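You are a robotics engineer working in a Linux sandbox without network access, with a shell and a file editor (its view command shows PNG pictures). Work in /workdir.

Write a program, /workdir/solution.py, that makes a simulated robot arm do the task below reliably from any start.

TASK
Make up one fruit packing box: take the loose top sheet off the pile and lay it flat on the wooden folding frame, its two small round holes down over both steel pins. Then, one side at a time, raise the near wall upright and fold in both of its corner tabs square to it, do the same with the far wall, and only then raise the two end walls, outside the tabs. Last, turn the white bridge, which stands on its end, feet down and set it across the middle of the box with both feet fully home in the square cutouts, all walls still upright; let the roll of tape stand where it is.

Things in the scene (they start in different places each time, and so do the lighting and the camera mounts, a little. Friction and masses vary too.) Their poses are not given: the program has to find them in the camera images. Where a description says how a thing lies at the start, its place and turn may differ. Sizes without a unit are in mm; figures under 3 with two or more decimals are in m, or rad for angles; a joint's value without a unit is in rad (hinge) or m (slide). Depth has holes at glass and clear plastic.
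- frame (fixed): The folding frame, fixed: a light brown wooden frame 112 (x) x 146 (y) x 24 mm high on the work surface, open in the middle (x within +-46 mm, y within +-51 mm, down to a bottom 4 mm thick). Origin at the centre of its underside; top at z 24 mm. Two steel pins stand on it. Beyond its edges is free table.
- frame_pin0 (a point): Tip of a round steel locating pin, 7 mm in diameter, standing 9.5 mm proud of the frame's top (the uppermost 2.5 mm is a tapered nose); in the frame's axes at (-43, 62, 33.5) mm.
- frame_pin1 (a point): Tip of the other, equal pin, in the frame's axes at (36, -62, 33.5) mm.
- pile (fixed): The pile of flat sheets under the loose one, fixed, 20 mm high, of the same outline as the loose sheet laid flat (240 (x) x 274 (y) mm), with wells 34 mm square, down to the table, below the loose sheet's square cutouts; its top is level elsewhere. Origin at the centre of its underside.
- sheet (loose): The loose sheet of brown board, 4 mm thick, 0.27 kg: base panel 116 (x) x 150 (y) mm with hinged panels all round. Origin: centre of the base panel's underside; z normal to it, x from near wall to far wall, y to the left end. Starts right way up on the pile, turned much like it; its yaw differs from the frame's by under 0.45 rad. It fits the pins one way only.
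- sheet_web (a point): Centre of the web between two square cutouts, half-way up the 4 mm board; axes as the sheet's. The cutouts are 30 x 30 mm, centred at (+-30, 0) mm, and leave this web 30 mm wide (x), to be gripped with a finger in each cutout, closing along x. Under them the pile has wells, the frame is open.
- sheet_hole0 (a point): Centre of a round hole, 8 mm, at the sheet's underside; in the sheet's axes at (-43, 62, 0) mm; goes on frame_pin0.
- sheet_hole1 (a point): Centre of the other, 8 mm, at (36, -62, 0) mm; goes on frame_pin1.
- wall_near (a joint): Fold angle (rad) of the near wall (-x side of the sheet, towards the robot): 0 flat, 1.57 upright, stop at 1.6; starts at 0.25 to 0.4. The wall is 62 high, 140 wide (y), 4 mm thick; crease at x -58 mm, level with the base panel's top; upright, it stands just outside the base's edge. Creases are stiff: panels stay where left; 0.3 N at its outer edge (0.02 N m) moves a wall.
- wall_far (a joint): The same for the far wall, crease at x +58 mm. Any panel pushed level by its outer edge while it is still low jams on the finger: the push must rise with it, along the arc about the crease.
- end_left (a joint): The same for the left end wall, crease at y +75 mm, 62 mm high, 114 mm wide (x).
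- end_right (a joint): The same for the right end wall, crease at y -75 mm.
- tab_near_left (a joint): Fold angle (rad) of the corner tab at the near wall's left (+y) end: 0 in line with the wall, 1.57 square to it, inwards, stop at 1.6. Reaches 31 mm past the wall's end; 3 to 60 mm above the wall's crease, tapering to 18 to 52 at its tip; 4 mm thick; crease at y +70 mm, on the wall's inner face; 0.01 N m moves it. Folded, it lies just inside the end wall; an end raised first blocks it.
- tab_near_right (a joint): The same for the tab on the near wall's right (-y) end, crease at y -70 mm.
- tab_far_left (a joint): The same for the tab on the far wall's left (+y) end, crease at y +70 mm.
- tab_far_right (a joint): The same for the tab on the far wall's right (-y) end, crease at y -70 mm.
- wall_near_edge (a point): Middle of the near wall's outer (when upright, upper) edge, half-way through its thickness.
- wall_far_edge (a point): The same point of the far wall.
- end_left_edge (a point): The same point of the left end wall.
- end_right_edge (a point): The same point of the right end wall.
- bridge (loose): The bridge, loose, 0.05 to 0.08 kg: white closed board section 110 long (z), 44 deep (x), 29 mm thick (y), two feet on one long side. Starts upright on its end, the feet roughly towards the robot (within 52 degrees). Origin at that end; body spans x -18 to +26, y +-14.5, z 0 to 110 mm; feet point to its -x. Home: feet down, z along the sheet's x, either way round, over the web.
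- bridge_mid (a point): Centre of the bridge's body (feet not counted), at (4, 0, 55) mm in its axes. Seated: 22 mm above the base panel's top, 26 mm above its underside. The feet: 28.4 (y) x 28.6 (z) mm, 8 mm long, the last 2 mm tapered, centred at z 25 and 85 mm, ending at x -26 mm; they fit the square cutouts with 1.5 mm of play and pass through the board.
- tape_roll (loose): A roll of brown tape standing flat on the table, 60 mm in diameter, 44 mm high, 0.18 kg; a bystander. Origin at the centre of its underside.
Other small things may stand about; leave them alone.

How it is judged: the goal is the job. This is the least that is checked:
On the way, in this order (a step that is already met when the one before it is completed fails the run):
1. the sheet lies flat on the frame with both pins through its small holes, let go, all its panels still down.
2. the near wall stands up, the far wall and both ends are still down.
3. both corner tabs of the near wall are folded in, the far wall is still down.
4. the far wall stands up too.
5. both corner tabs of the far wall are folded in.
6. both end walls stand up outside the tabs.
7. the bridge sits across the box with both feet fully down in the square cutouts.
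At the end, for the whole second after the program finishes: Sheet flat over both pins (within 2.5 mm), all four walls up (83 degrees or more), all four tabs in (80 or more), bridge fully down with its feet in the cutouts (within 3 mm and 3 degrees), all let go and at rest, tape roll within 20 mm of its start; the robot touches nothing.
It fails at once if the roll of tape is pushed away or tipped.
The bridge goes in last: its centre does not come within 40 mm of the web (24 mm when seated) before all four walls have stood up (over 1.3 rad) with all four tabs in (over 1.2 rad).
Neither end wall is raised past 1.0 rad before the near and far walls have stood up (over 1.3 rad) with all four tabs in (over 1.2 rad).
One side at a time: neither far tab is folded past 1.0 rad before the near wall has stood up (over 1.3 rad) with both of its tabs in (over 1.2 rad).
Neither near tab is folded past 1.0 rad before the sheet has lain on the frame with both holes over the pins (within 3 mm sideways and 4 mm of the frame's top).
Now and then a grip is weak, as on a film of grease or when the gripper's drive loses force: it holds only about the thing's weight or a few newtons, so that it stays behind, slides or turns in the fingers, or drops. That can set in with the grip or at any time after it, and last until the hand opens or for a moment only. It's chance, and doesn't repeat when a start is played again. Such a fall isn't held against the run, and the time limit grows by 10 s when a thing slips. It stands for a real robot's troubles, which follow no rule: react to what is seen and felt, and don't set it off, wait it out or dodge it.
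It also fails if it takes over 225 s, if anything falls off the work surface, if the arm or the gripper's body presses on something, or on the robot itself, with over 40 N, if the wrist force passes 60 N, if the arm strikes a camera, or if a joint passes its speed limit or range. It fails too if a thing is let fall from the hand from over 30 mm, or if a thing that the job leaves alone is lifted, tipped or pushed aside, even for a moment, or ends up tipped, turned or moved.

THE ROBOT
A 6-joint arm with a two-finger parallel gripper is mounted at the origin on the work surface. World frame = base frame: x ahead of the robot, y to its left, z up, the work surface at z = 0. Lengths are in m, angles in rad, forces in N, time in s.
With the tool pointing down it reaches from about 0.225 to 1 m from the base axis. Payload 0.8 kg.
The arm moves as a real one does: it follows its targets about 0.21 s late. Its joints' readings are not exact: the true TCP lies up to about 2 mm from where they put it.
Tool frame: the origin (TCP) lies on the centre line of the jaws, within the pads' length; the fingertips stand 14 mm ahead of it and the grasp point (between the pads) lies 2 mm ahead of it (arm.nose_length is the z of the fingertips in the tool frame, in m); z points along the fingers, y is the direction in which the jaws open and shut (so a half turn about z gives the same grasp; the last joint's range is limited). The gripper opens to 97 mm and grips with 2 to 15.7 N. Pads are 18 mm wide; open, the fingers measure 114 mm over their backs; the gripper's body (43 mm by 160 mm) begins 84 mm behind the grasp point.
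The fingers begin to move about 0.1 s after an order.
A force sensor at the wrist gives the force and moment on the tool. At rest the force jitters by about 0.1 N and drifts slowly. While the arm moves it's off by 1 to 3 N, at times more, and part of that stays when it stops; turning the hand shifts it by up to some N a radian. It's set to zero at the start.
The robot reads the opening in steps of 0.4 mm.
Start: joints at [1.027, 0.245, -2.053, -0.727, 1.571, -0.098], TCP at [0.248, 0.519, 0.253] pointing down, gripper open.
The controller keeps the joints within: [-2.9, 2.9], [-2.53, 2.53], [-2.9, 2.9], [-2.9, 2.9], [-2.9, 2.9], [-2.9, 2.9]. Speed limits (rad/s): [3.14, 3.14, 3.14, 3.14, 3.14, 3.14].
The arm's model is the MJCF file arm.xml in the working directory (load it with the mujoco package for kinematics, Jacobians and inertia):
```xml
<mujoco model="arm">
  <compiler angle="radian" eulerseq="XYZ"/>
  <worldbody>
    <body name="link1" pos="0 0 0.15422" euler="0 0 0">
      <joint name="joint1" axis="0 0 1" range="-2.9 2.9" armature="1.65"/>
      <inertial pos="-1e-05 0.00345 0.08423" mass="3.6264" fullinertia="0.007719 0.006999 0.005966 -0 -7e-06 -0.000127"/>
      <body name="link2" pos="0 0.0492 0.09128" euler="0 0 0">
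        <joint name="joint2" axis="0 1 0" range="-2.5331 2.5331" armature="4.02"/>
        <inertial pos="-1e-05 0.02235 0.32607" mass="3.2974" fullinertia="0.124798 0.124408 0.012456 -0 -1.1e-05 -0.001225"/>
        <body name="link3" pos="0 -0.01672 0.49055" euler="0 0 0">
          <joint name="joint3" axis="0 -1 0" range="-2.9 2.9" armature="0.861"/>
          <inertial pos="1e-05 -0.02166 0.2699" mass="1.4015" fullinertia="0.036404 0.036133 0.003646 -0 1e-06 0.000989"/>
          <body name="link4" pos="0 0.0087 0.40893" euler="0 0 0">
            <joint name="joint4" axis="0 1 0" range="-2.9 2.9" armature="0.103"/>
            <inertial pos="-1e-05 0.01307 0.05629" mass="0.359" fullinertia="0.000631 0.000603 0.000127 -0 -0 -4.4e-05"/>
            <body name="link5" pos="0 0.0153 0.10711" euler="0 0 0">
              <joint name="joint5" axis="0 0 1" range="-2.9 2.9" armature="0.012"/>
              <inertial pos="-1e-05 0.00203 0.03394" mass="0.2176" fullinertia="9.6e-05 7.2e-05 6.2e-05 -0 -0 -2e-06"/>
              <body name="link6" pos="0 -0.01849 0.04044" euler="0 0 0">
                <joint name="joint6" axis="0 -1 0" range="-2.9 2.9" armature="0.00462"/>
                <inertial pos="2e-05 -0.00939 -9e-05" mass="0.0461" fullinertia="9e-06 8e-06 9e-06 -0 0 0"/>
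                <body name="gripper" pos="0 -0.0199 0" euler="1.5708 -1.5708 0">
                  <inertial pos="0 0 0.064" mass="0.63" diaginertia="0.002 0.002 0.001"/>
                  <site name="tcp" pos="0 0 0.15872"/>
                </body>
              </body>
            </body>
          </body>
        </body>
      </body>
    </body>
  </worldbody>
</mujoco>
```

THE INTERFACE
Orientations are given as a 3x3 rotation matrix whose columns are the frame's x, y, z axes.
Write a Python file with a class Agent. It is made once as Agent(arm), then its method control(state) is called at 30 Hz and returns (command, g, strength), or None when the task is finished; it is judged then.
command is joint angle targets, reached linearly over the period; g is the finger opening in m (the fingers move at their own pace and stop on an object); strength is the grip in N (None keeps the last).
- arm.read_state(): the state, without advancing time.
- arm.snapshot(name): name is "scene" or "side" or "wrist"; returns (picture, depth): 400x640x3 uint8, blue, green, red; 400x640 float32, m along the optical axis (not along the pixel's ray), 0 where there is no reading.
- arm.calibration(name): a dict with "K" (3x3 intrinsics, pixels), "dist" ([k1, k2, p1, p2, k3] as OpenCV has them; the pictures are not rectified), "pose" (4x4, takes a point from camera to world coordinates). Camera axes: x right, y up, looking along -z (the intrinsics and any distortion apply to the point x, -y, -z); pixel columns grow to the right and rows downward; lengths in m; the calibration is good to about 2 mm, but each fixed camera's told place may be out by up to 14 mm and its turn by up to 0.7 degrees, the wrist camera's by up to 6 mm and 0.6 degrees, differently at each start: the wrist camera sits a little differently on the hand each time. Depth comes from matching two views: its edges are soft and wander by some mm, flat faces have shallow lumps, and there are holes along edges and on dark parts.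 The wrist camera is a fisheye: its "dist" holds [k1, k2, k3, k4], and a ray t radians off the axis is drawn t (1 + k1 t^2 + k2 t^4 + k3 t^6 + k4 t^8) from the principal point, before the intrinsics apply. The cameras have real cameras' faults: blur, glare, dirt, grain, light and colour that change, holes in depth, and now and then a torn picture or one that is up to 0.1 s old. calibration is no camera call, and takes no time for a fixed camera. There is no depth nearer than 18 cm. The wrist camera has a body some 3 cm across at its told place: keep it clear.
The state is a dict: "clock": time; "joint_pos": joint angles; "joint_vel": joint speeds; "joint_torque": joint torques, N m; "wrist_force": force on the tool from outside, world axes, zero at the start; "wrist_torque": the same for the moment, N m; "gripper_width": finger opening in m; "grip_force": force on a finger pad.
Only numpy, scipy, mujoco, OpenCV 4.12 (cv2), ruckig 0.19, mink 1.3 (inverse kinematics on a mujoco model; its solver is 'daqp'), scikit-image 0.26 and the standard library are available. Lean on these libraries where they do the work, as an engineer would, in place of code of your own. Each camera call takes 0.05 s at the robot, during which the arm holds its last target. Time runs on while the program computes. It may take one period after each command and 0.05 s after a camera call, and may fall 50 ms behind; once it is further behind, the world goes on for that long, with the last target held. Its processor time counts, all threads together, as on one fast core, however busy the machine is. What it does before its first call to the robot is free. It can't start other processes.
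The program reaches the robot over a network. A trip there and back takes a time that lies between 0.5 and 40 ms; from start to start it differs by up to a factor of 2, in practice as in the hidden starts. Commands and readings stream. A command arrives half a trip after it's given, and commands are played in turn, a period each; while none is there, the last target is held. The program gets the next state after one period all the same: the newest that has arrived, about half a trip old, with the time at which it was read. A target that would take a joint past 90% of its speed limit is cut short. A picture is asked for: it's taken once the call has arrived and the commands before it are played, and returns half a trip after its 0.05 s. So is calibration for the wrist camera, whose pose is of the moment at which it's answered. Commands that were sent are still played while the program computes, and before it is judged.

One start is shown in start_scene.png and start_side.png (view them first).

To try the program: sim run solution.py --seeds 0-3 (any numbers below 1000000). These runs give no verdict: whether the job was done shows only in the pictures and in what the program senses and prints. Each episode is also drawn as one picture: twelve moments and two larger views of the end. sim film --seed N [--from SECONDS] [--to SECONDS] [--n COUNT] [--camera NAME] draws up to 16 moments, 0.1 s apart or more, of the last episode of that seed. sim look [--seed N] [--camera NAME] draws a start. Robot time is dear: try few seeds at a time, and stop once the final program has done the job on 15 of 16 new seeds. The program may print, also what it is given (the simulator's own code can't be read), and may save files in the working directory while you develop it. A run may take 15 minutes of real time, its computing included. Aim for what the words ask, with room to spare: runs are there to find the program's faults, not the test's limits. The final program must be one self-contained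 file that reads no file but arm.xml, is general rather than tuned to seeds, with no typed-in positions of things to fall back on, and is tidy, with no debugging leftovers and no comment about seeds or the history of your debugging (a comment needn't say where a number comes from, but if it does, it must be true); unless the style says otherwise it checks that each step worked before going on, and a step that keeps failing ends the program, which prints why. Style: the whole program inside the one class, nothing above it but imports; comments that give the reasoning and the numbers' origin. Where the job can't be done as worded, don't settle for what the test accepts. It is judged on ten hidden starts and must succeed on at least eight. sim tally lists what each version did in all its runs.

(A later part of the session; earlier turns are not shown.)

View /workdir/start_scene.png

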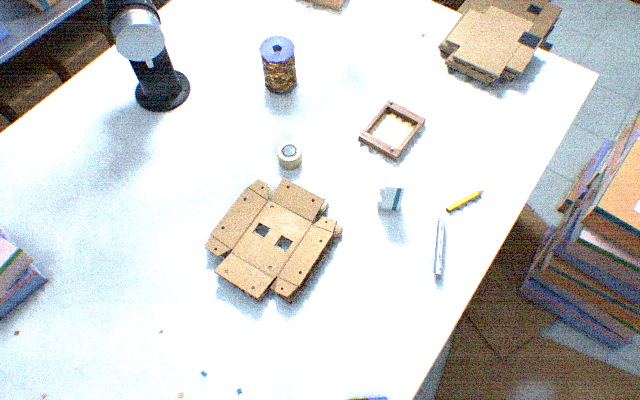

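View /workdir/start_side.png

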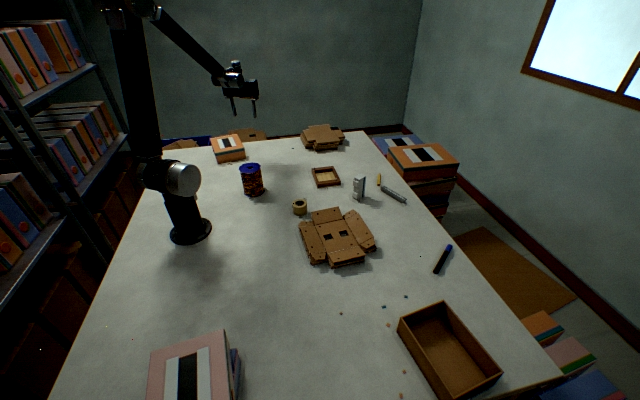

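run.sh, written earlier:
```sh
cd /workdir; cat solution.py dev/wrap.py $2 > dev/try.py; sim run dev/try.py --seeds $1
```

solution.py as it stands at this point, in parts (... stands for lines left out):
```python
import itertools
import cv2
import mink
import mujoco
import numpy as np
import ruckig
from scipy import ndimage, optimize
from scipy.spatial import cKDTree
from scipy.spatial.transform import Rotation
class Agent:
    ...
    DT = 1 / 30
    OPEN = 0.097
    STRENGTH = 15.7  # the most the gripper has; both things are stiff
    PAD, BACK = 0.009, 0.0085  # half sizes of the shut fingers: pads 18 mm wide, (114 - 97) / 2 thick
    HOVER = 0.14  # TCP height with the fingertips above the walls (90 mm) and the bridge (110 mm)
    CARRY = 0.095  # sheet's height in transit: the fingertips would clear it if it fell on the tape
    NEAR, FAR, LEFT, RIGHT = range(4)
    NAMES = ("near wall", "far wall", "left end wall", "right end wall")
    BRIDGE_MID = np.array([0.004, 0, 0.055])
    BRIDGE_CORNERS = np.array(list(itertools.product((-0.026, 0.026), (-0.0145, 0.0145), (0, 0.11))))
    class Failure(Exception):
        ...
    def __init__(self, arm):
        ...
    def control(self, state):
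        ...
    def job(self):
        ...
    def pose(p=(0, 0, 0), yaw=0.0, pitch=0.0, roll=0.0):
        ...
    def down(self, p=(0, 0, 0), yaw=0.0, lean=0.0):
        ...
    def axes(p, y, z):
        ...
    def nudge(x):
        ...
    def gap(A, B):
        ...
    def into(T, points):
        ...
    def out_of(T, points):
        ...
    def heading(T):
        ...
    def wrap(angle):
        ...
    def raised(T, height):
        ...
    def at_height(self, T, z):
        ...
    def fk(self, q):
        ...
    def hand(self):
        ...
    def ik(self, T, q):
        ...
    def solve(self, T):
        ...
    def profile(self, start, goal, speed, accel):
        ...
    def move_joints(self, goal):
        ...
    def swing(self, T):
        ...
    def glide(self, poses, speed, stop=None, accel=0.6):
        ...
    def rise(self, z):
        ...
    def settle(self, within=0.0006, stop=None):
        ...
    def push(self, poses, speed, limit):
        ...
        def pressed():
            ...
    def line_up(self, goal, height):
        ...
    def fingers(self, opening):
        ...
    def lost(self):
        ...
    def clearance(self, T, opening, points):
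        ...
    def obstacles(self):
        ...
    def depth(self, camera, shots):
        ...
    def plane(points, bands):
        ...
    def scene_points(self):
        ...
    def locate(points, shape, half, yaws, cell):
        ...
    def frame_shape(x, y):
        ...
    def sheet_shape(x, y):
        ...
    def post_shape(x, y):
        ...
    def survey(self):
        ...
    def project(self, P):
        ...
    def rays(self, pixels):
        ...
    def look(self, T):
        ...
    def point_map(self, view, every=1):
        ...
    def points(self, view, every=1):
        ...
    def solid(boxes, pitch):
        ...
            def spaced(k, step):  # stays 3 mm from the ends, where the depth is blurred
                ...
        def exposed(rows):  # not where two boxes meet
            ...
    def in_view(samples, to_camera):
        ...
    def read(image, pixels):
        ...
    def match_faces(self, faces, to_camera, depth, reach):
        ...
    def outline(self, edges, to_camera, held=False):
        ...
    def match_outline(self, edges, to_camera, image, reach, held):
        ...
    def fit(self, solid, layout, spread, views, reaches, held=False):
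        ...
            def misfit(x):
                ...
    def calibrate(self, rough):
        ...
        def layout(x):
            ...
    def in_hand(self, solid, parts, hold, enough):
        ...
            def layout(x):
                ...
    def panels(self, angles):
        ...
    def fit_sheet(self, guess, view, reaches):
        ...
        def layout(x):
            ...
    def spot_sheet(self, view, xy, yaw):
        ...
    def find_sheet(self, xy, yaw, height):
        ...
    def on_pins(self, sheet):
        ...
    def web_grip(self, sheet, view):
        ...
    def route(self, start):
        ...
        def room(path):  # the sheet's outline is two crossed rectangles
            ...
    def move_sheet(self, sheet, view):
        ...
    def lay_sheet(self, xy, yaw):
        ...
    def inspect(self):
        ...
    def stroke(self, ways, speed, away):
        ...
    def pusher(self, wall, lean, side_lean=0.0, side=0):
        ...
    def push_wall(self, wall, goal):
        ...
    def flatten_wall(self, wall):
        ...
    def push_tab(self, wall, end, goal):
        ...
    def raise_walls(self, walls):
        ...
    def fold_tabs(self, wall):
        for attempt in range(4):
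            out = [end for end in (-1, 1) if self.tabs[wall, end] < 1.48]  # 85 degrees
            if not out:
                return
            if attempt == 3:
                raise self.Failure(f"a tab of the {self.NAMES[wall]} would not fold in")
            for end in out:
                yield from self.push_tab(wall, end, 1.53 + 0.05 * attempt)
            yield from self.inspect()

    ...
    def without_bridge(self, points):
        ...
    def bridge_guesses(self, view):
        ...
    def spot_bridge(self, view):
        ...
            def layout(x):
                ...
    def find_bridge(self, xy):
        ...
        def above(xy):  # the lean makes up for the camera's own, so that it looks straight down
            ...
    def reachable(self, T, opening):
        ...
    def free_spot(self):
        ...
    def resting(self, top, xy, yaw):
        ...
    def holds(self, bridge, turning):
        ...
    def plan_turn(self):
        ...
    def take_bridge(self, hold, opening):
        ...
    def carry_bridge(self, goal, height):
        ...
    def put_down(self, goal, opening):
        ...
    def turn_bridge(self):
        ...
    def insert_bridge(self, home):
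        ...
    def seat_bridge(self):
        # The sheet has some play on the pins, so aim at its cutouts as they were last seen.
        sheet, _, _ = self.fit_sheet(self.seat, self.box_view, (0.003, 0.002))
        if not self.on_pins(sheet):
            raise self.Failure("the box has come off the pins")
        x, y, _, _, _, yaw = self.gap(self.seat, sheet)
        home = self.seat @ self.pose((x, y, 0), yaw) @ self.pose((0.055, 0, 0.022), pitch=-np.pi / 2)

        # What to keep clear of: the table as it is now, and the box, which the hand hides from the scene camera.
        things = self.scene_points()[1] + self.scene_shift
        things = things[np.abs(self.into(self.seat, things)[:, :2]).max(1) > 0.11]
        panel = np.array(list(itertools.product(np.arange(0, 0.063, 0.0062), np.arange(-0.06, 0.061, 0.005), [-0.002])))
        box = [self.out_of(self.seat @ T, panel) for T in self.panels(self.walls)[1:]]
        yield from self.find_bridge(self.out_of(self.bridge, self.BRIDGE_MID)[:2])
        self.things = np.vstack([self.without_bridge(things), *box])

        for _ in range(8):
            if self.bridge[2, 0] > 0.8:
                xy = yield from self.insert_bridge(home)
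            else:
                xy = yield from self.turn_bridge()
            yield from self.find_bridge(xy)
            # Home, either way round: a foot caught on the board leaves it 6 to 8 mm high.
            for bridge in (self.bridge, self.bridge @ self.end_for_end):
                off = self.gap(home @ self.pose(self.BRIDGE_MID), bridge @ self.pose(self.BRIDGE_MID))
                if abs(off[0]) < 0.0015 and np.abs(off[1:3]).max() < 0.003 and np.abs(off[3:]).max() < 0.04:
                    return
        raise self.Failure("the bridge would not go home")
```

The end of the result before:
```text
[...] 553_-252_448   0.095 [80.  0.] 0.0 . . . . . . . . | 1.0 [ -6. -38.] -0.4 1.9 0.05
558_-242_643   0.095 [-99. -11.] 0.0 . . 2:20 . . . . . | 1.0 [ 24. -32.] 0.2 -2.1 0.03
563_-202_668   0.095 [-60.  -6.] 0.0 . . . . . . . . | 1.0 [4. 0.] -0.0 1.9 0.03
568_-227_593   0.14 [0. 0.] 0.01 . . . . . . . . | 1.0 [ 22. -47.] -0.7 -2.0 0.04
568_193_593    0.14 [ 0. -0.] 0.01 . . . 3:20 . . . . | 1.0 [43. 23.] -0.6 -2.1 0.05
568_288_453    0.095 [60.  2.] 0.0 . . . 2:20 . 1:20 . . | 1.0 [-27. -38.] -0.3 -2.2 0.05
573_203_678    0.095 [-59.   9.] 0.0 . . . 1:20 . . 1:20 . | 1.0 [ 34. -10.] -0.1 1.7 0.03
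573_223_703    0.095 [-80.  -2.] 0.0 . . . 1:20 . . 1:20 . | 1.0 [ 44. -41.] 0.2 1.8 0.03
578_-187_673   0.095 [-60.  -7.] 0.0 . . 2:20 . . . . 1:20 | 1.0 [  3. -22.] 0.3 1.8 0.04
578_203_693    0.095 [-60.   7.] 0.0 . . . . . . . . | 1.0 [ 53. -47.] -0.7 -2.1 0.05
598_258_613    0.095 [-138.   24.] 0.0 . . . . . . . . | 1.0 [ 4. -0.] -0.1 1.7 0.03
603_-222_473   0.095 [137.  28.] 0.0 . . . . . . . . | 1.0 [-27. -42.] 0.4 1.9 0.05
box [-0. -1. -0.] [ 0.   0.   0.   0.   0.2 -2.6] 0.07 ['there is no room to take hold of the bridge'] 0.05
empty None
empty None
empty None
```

```bash
cd /workdir; cat >> dev/wrap.py <<'E'
    def stroke(s,ways,sp,aw):
        c=[min(s.clearance(w[0],0,s.obstacles()),.02) for w in ways]; k=int(np.argmax(c)); n=len(s.log)
        yield from super().stroke(ways,sp,aw)
        if k or c[k]<.02: s.note('way',k,round(c[k]*1e3),'maxF',np.linalg.norm(np.array(s.log[n:])[:,13:16],axis=1).max().round(1))
E
bash dev/run.sh 114,115,117,125
```

```text
seed 114: ran (119.31 s, 1.11 s of it while the program computed)
  peaks (forces smoothed over 0.04 s; joint_speed as a share of its limit): {'wrist_N': 8.34, 'joint_speed': 0.76}
  printed:
      10.6 frame [501.8 225.2   0.1] 0.07 mount [ 0.6 -1.1 -5.2 -4.1 -0.   3.9] (np.float64(278.75), np.float64(170.5))
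      13.3 bridge [ 108.7 -210.8   31.5] up(deg) [-0.1  0.  89.9]
      17.8 sheet [ -33.6 -426.    -3.2   -1.9   -1.1   62.4] [15.4 16.9 22.7 21.1] (np.float64(665.0), np.float64(191.0))
      17.8 web [ 4.5  3.4 14. ]
      22.7 route z 0.14 bow [  0.1 -40.9]
      26.4 in_hand [-0.6 -0.1  0.8 -0.  -8.7 -0.6] 96.0
      29.0 line_up miss [-0.3 -0.  -0. ]
      31.0 push stopped 0.015 7 [0.3 0.1 0.9]
      33.7 sheet [ 0.3 -0.5  0.  -1.8 -0.6 -3. ] [15.5 16.8 22.9 21.2] (np.float64(685.0), np.float64(209.0))
      40.8 walls [88.8 16.8 22.1 21. ] tabs [0.4 1.1 0.  0. ]
      52.2 walls [88.9 16.8 22.1 21. ] tabs [89.2 89.8  0.   0. ]
      59.3 walls [88.5 87.9 22.2 21. ] tabs [89.2 89.4 -0.8  2.9]
      63.9 way 1 20 maxF 3.5
      70.2 walls [88.1 88.3 22.2 21.1] tabs [87.7 91.4 89.4 88.2]
      80.0 way 10 20 maxF 5.1
      82.1 walls [88.2 88.3 88.1 88.5] tabs [80.8 83.8 83.  81.9]
      84.8 bridge [ 109.  -210.7   31.5] up(deg) [ 0.1  0.1 89.8]
      89.7 took 28.9 lean 40 q6 -0.04
      95.9 push stopped 0.012 3 [ 0.7 -0.3  2.2]
     100.1 bridge [ 147.6 -245.3    6.4] up(deg) [89.8 -0.2 -0.1]
     104.1 took 28.9 lean 0 q6 1.48
     107.4 in_hand [ 0.4  0.1 -0.1 -0.   6.4  1.1] 71.0
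     109.1 line_up miss [ 0.2 -0.1  0.2]
     113.1 push stopped 0.012 7 [0.2 0.  1. ]
     115.9 bridge [ 1.   0.3 26.2] up(deg) [89.6  0.4  0. ]
     117.7 walls [88.1 88.4 88.  88.4] tabs [81.3 84.  82.6 81.8]
    The box is made up.
    dev/data/r_502_225.pkl
seed 115: ran (117.69 s, 0.82 s of it while the program computed)
  peaks (forces smoothed over 0.04 s; joint_speed as a share of its limit): {'wrist_N': 6.93, 'joint_speed': 0.76}
  printed:
      10.8 frame [514.8 204.4   0.1] 0.11 mount [ 0.1  3.1 -6.5 -9.3  3.8 -0.6] (np.float64(261.75), np.float64(165.25))
      13.5 bridge [  88.2 -192.6   31.4] up(deg) [ 0.1  0.2 89.8]
      17.8 sheet [ -38.9 -486.2   -3.2   -2.7   -0.  -293. ] [15.2 18.  19.8 19.6] (np.float64(649.0), np.float64(202.0))
      17.8 web [ 0.8  3.3 14. ]
      22.4 route z 0.095 bow [-65.1 -49.2]
      26.5 in_hand [ -0.7   0.1   0.5   0.  -10.3  -0.3] 94.0
      28.9 line_up miss [-0.3 -0.  -0. ]
      32.9 sheet [ 0.4 -0.4  0.1 -1.4  0.4  0.4] [15.3 17.9 19.9 19.7] (np.float64(665.0), np.float64(219.0))
      40.0 walls [88.8 17.9 19.3 19.1] tabs [1.3 1.6 0.  0. ]
      51.6 walls [88.7 17.9 19.2 19.1] tabs [88.3 90.7  0.   0. ]
      58.7 walls [88.6 87.9 19.3 19.2] tabs [88.4 90.   1.4  0.8]
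      63.3 way 1 20 maxF 3.5
      69.6 walls [88.1 88.5 19.3 19.1] tabs [87.  91.3 91.  88.2]
      79.8 way 13 19 maxF 4.8
      81.8 walls [88.3 88.4 88.  88.7] tabs [81.3 84.7 83.3 81. ]
      84.5 bridge [  87.8 -192.7   31.4] up(deg) [-0.1 -0.3 89.7]
      88.9 took 28.9 lean 40 q6 0.33
      94.9 push stopped 0.012 3 [ 0.6 -0.2  1.5]
      99.1 bridge [  87.  -203.5    6.3] up(deg) [89.9  0.1 -0. ]
     103.1 took 28.9 lean 0 q6 1.5
     106.3 in_hand [ 0.7  0.1 -0.5  0.   7.6  1.3] 69.0
     108.0 line_up miss [ 0.3 -0.2  0.2]
     111.5 push stopped 0.012 7 [ 0.2 -0.   0.7]
     114.2 bridge [ 1.   1.1 26.2] up(deg) [89.9 -0.1  0.1]
     116.0 walls [88.2 88.4 88.  88.7] tabs [81.8 84.7 82.8 81. ]
    The box is made up.
    dev/data/r_515_204.pkl
seed 117: ran (118.81 s, 0.92 s of it while the program computed)
  peaks (forces smoothed over 0.04 s; joint_speed as a share of its limit): {'wrist_N': 10.72, 'joint_speed': 0.76}
  printed:
      11.3 frame [ 500.1 -203.4   -0. ] -0.06 mount [ 1.3  3.6 -5.9 -2.5 -5.9  2.5] (np.float64(272.75), np.float64(168.5))
      13.9 bridge [-15.1 178.4  31.1] up(deg) [-0.   0.1 89.9]
      18.0 sheet [-30.5 460.4  -4.4  -0.4   0.8  24.1] [21.6 21.9 21.1 19.9] (np.float64(647.0), np.float64(179.0))
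      18.0 web [ 0.  -1.5 14. ]
      22.2 route z 0.14 bow [-0.5 44.3]
      26.1 in_hand [-0.4  0.   0.5  0.  -1.8 -0.5] 92.0
      28.8 line_up miss [-0.2  0.3 -0. ]
      30.1 push stopped 0.015 7 [ 0.2 -0.1  0.6]
      33.0 sheet [ 0.2 -0.6  0.1 -0.9  0.4 -0.5] [21.6 21.8 21.4 19.8] (np.float64(673.0), np.float64(178.0))
      39.9 walls [88.9 21.8 20.6 19.6] tabs [0.3 2.  0.  0. ]
      51.2 walls [88.9 21.8 20.2 19.6] tabs [89.4 89.2  0.   0. ]
      58.2 walls [88.9 87.9 20.8 19.6] tabs [89.2 89.   0.9  1. ]
      69.4 walls [88.5 88.1 20.6 19.6] tabs [89.2 90.  88.9 89.1]
      74.5 way 13 11 maxF 3.6
      81.5 walls [88.5 88.1 88.3 88.6] tabs [83.2 83.3 82.6 84. ]
      84.1 bridge [-15.2 179.2  31.1] up(deg) [ 0.3  0.5 89.5]
      88.4 took 28.9 lean 40 q6 -0.61
      96.1 push stopped 0.012 3 [ 0.1 -0.2  2.5]
     100.4 bridge [148.  128.7   5.7] up(deg) [89.8  0.1 -0.2]
     104.3 took 28.9 lean 0 q6 1.37
     107.4 in_hand [ 0.6  0.1 -0.7 -0.   6.3  0.2] 73.0
     109.1 line_up miss [0.3 0.1 0.3]
     115.3 bridge [ 1.5 -0.3 26.3] up(deg) [89.8 -0.2 -0. ]
     117.2 walls [88.5 88.2 88.4 88.6] tabs [82.7 83.2 83.5 83.5]
    The box is made up.
    dev/data/r_500_-203.pkl
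seed 125: ran (116.62 s, 0.93 s of it while the program computed)
  peaks (forces smoothed over 0.04 s; joint_speed as a share of its limit): {'wrist_N': 7.44, 'joint_speed': 0.76}
  printed:
      11.2 frame [ 534.6 -174.2    0.1] -0.12 mount [-2.1  1.2 -0.8  3.2  2.4  2.9] (np.float64(279.0), np.float64(171.5))
      13.7 bridge [ 97.2 137.6  30.8] up(deg) [ 0.1 -0.2 89.8]
      17.6 sheet [-88.4 454.5  -4.5  -0.4   1.9 383.9] [20.7 16.6 14.5 16.5] (np.float64(650.0), np.float64(184.0))
      17.6 web [ 4.4  0.6 14. ]
      22.5 route z 0.14 bow [-2.8 44.4]
      26.3 in_hand [ 0.   0.1  0.4  0.  -4.3 -1.3] 85.0
      29.0 line_up miss [-0.2  0.3 -0. ]
      32.9 sheet [ 0.1 -0.4  0.1 -1.4  0.9 -2.8] [20.7 16.5 14.7 16.5] (np.float64(685.0), np.float64(220.0))
      39.7 walls [88.8 16.5 14.1 16.3] tabs [1.9 1.6 0.  0. ]
      44.0 way 2 14 maxF 3.3
      50.7 walls [92.5 16.5 14.1 16.4] tabs [86.  89.7  0.   0. ]
      57.8 walls [92.  87.9 14.2 16.3] tabs [85.6 89.3  3.4 -0.5]
      66.9 way 2 18 maxF 3.7
      68.5 walls [91.8 91.9 13.9 16.2] tabs [87.3 88.2 88.9 88.3]
      73.7 way 4 20 maxF 4.3
      80.9 walls [92.  91.8 88.2 88.6] tabs [82.9 83.3 82.5 83.7]
      83.4 bridge [ 97.  137.6  30.8] up(deg) [-0.   0.1 89.9]
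      88.1 took 28.9 lean 40 q6 0.26
      94.3 push stopped 0.012 3 [ 0.3 -0.2  1.8]
      98.7 bridge [126.  150.9   5.7] up(deg) [89.9 -0.  -0.1]
     102.5 took 28.9 lean 0 q6 -1.18
     105.4 in_hand [ 0.7  0.1 -0.7  0.  -4.5  0.8] 65.0
     107.2 line_up miss [ 0.3 -0.2  0.3]
     113.3 bridge [ 1.4 -0.4 26.2] up(deg) [89.6  0.4 -0. ]
     115.0 walls [92.  91.8 88.1 88.6] tabs [83.1 82.7 83.  83. ]
    The box is made up.
    dev/data/r_535_-174.pkl
seed 114 drawn, picture: /workdir/pics/film_54_114.png
seed 115 drawn, picture: /workdir/pics/film_54_115.png
seed 117 drawn, picture: /workdir/pics/film_54_117.png
seed 125 drawn, picture: /workdir/pics/film_54_125.png
4 run
```

```bash
cd /workdir; sed -i 's/1.53 + 0.05 \* attempt/1.55 + 0.05 * attempt/; s/np.abs(off\[1:3\]).max() < 0.003/np.abs(off[1:3]).max() < 0.005/' solution.py
cat > dev/f1.py <<'E'

_W=Agent
class Agent(_W):
    FAULTS={('sheet',1):(1.45,8),('bridge',2):(1.7,8),('bridge',4):(2.6,8)}
    def fault(s,r):
        f=s.FAULTS.get(s.phase)
        if f and f[0]<=s.state['clock']-s.t_phase<f[0]+f[1]/30 and s.opening==0:
            return r[0],.034,r[2]
        return r
E
sed "s/FAULTS={.*/FAULTS={('sheet',1):(2.7,8),('bridge',1):(1.9,8),('bridge',2):(2.3,8)}/" dev/f1.py > dev/f2.py
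bash dev/run.sh 9 dev/f1.py; bash dev/run.sh 10 dev/f2.py
```

```text
seed 9: ran (171.1 s, 2.14 s of it while the program computed)
  peaks (forces smoothed over 0.04 s; joint_speed as a share of its limit): {'wrist_N': 26.86, 'joint_speed': 0.76}
  printed:
      10.5 frame [516.2 180.5   0.4] 0.1 mount [-1.3 -0.9  0.8 -6.6 -3.3  3.3] (np.float64(279.5), np.float64(162.5))
      13.0 bridge [ 125.1 -155.8   31.2] up(deg) [ 0.   0.5 89.5]
      17.3 sheet [  12.8 -417.4   -3.2   -1.6   -0.2   54.8] [21.2 22.6 20.8 16.9] (np.float64(651.0), np.float64(186.0))
      17.3 web [ 0.9  1.  14. ]
      21.8 route z 0.095 bow [-47.9 -46.6]
      23.4 weak 0.09557005483657122 0.029988
      27.4 sheet [ -49.1 -364.9   -3.3   -1.8    0.4   41.3] [-0.3  0.7  9.   5.8] (np.float64(658.0), np.float64(136.0))
      27.4 web [ 0.   0.  -0.3]
      31.0 route z 0.095 bow [-41.4 -33.8]
      34.5 in_hand [ -0.3   0.   -0.2   0.  -26.6  -1.4] 136.0
      37.0 line_up miss [0.3 0.1 0.2]
      40.8 sheet [ 0.1 -0.8  0.2 -1.4  0.4  1.3] [-0.1  0.4  8.9  5.5] (np.float64(685.0), np.float64(222.0))
      48.2 walls [88.9  0.4  8.5  6. ] tabs [2.  1.8 0.  0. ]
      59.7 walls [89.   0.4  8.5  6. ] tabs [90.3 92.2  0.   0. ]
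      67.1 walls [88.9 88.3  8.4  6. ] tabs [89.8 92.4  1.1  0.1]
      71.7 way 1 20 maxF 3.8
      77.9 walls [88.7 88.5  8.5  6. ] tabs [88.9 93.8 91.  90. ]
      88.6 way 1 20 maxF 4.7
      90.6 walls [88.9 88.4 88.  88.8] tabs [82.8 86.5 84.  83.5]
      93.1 bridge [ 125.1 -156.4   31.2] up(deg) [ 0.1 -0.1 89.8]
      98.1 took 28.9 lean 40 q6 0.18
     104.4 push stopped 0.012 3 [0.6 0.1 2.3]
     108.5 bridge [ 125.5 -154.9    6.2] up(deg) [89.9  0.  -0.1]
     112.5 took 28.9 lean 0 q6 1.54
     114.4 weak 0.0 0.029631
     118.9 bridge [ 154.2 -187.9   -1.9] up(deg) [-89.6   0.4   0.1]
     123.7 took 28.9 lean 40 q6 0.5
     129.2 push stopped 0.012 3 [ 0.3 -0.2  1.2]
     133.2 bridge [ 154.6 -188.9   31.2] up(deg) [-0.1  0.3 89.7]
     137.5 took 28.9 lean 40 q6 -1.91
     140.2 weak 0.0 0.029631
     141.2 weak 11.154483757309208 0.000357
     141.8 push stopped 0.05 5 [ 1.2  0.1 25.9]
     145.9 bridge [ 169.1 -174.4    6.3] up(deg) [89.7 -0.3 -0.1]
     149.6 took 28.9 lean 0 q6 -1.07
     149.7 weak 7.9682837426662445 0.028917
     152.6 bridge [ 167.5 -174.     6.2] up(deg) [89.8 -0.1 -0.2]
     156.3 took 28.9 lean 0 q6 -1.07
     159.4 in_hand [0.3 0.  0.1 0.  3.1 0.5] 64.0
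     161.1 line_up miss [ 0.4 -0.1  0.3]
     165.0 push stopped 0.012 7 [-0.   0.   1.3]
     167.8 bridge [ 1.   0.4 26.2] up(deg) [89.9  0.1  0. ]
     169.5 walls [88.9 90.8 88.  89. ] tabs [82.3 86.4 83.8 82.9]
    The box is made up.
    dev/data/r_516_180.pkl
seed 9 drawn, picture: /workdir/pics/film_55_9.png
1 run
seed 10: ran (162.67 s, 1.43 s of it while the program computed)
  peaks (forces smoothed over 0.04 s; joint_speed as a share of its limit): {'wrist_N': 8.62, 'joint_speed': 0.76}
  printed:
      11.3 frame [ 529.4 -187.4    0.3] -0.13 mount [ 4.  -2.2 -4.1 -0.5  3.   8.7] (np.float64(277.75), np.float64(169.0))
      13.8 bridge [ 94.9 146.2  30.8] up(deg) [-0.3  0.3 89.6]
      17.9 sheet [-54.  426.7  -3.9  -0.7   1.5 237.5] [20.6 21.4 22.2 15.3] (np.float64(667.0), np.float64(178.0))
      17.9 web [-4.6 -0.8 14. ]
      22.8 route z 0.095 bow [-67.   40.9]
      25.7 weak 0.0 0.031059
      29.9 sheet [-94.7  76.2  13.4 172.1   8.2  41.7] [ 4.5 -0.3  7.1 15.6] (np.float64(671.0), np.float64(228.0))
      29.9 web [-0.1 -0.2 14. ]
      33.8 route z 0.095 bow [-19.8  -2.8]
      36.1 in_hand [ 0.1 -0.  -0.9  0.  -2.8 -0.1] 125.0
      38.5 line_up miss [-0.2  0.2 -0. ]
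      42.4 sheet [ 0.1 -0.1  0.3 -0.5  0.7 -0.4] [ 3.2 -0.2  6.8 14.6] (np.float64(686.0), np.float64(263.0))
      49.7 walls [88.7 -0.2  6.7 14.3] tabs [1.1 7.7 0.  0. ]
      61.1 walls [88.7 -0.2  6.7 14.5] tabs [91.7 91.   0.   0. ]
      68.6 walls [88.6 88.1  6.7 14.2] tabs [91.3 91.5  1.7  1.1]
      77.8 way 2 20 maxF 4.5
      79.4 walls [88.  92.1  6.5 14.5] tabs [92.6 89.9 90.1 91.6]
      85.0 way 4 20 maxF 3.8
      92.2 walls [88.1 91.9 88.7 89. ] tabs [87.  84.  84.1 85.1]
      94.8 bridge [ 95.  146.   30.8] up(deg) [ 0.  0. 90.]
      99.3 took 28.9 lean 40 q6 0.29
     101.4 weak 0.0 0.030702
     104.7 bridge [115.7 186.1   6. ] up(deg) [89.8 -0.1 -0.2]
     108.7 took 28.9 lean 0 q6 -1.43
     108.8 weak 11.71083927154541 0.028917
     113.5 bridge [  3.4 -17.4  34.6] up(deg) [  2.4  72.2 -17.6]
     117.6 took 51.8 lean 23 q6 -0.23
     119.0 weak 8.067774921655655 0.052122
     124.8 push stopped 0.012 3 [0.3 0.3 3. ]
     128.7 bridge [160.5   9.6  30.8] up(deg) [-0.3  0.4 89.5]
     133.4 took 28.9 lean 40 q6 0.1
     139.6 push stopped 0.012 3 [ 0.1 -0.4  1.8]
     143.9 bridge [160.7   8.4   5.9] up(deg) [89.8 -0.1 -0.1]
     147.7 took 28.9 lean 0 q6 -1.41
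     150.6 in_hand [  0.6   0.   -0.1   0.  -16.9  -0. ] 75.0
     152.4 line_up miss [ 0.2 -0.2  0.2]
     156.4 push stopped 0.012 7 [ 0.3 -0.2  1.2]
     159.2 bridge [ 0.9 -0.2 26.2] up(deg) [89.8  0.2 -0. ]
     161.0 walls [88.2 87.2 88.6 89. ] tabs [86.9 84.7 84.6 85.1]
    The box is made up.
    dev/data/r_529_-187.pkl
seed 10 drawn, picture: /workdir/pics/film_56_10.png
1 run
```

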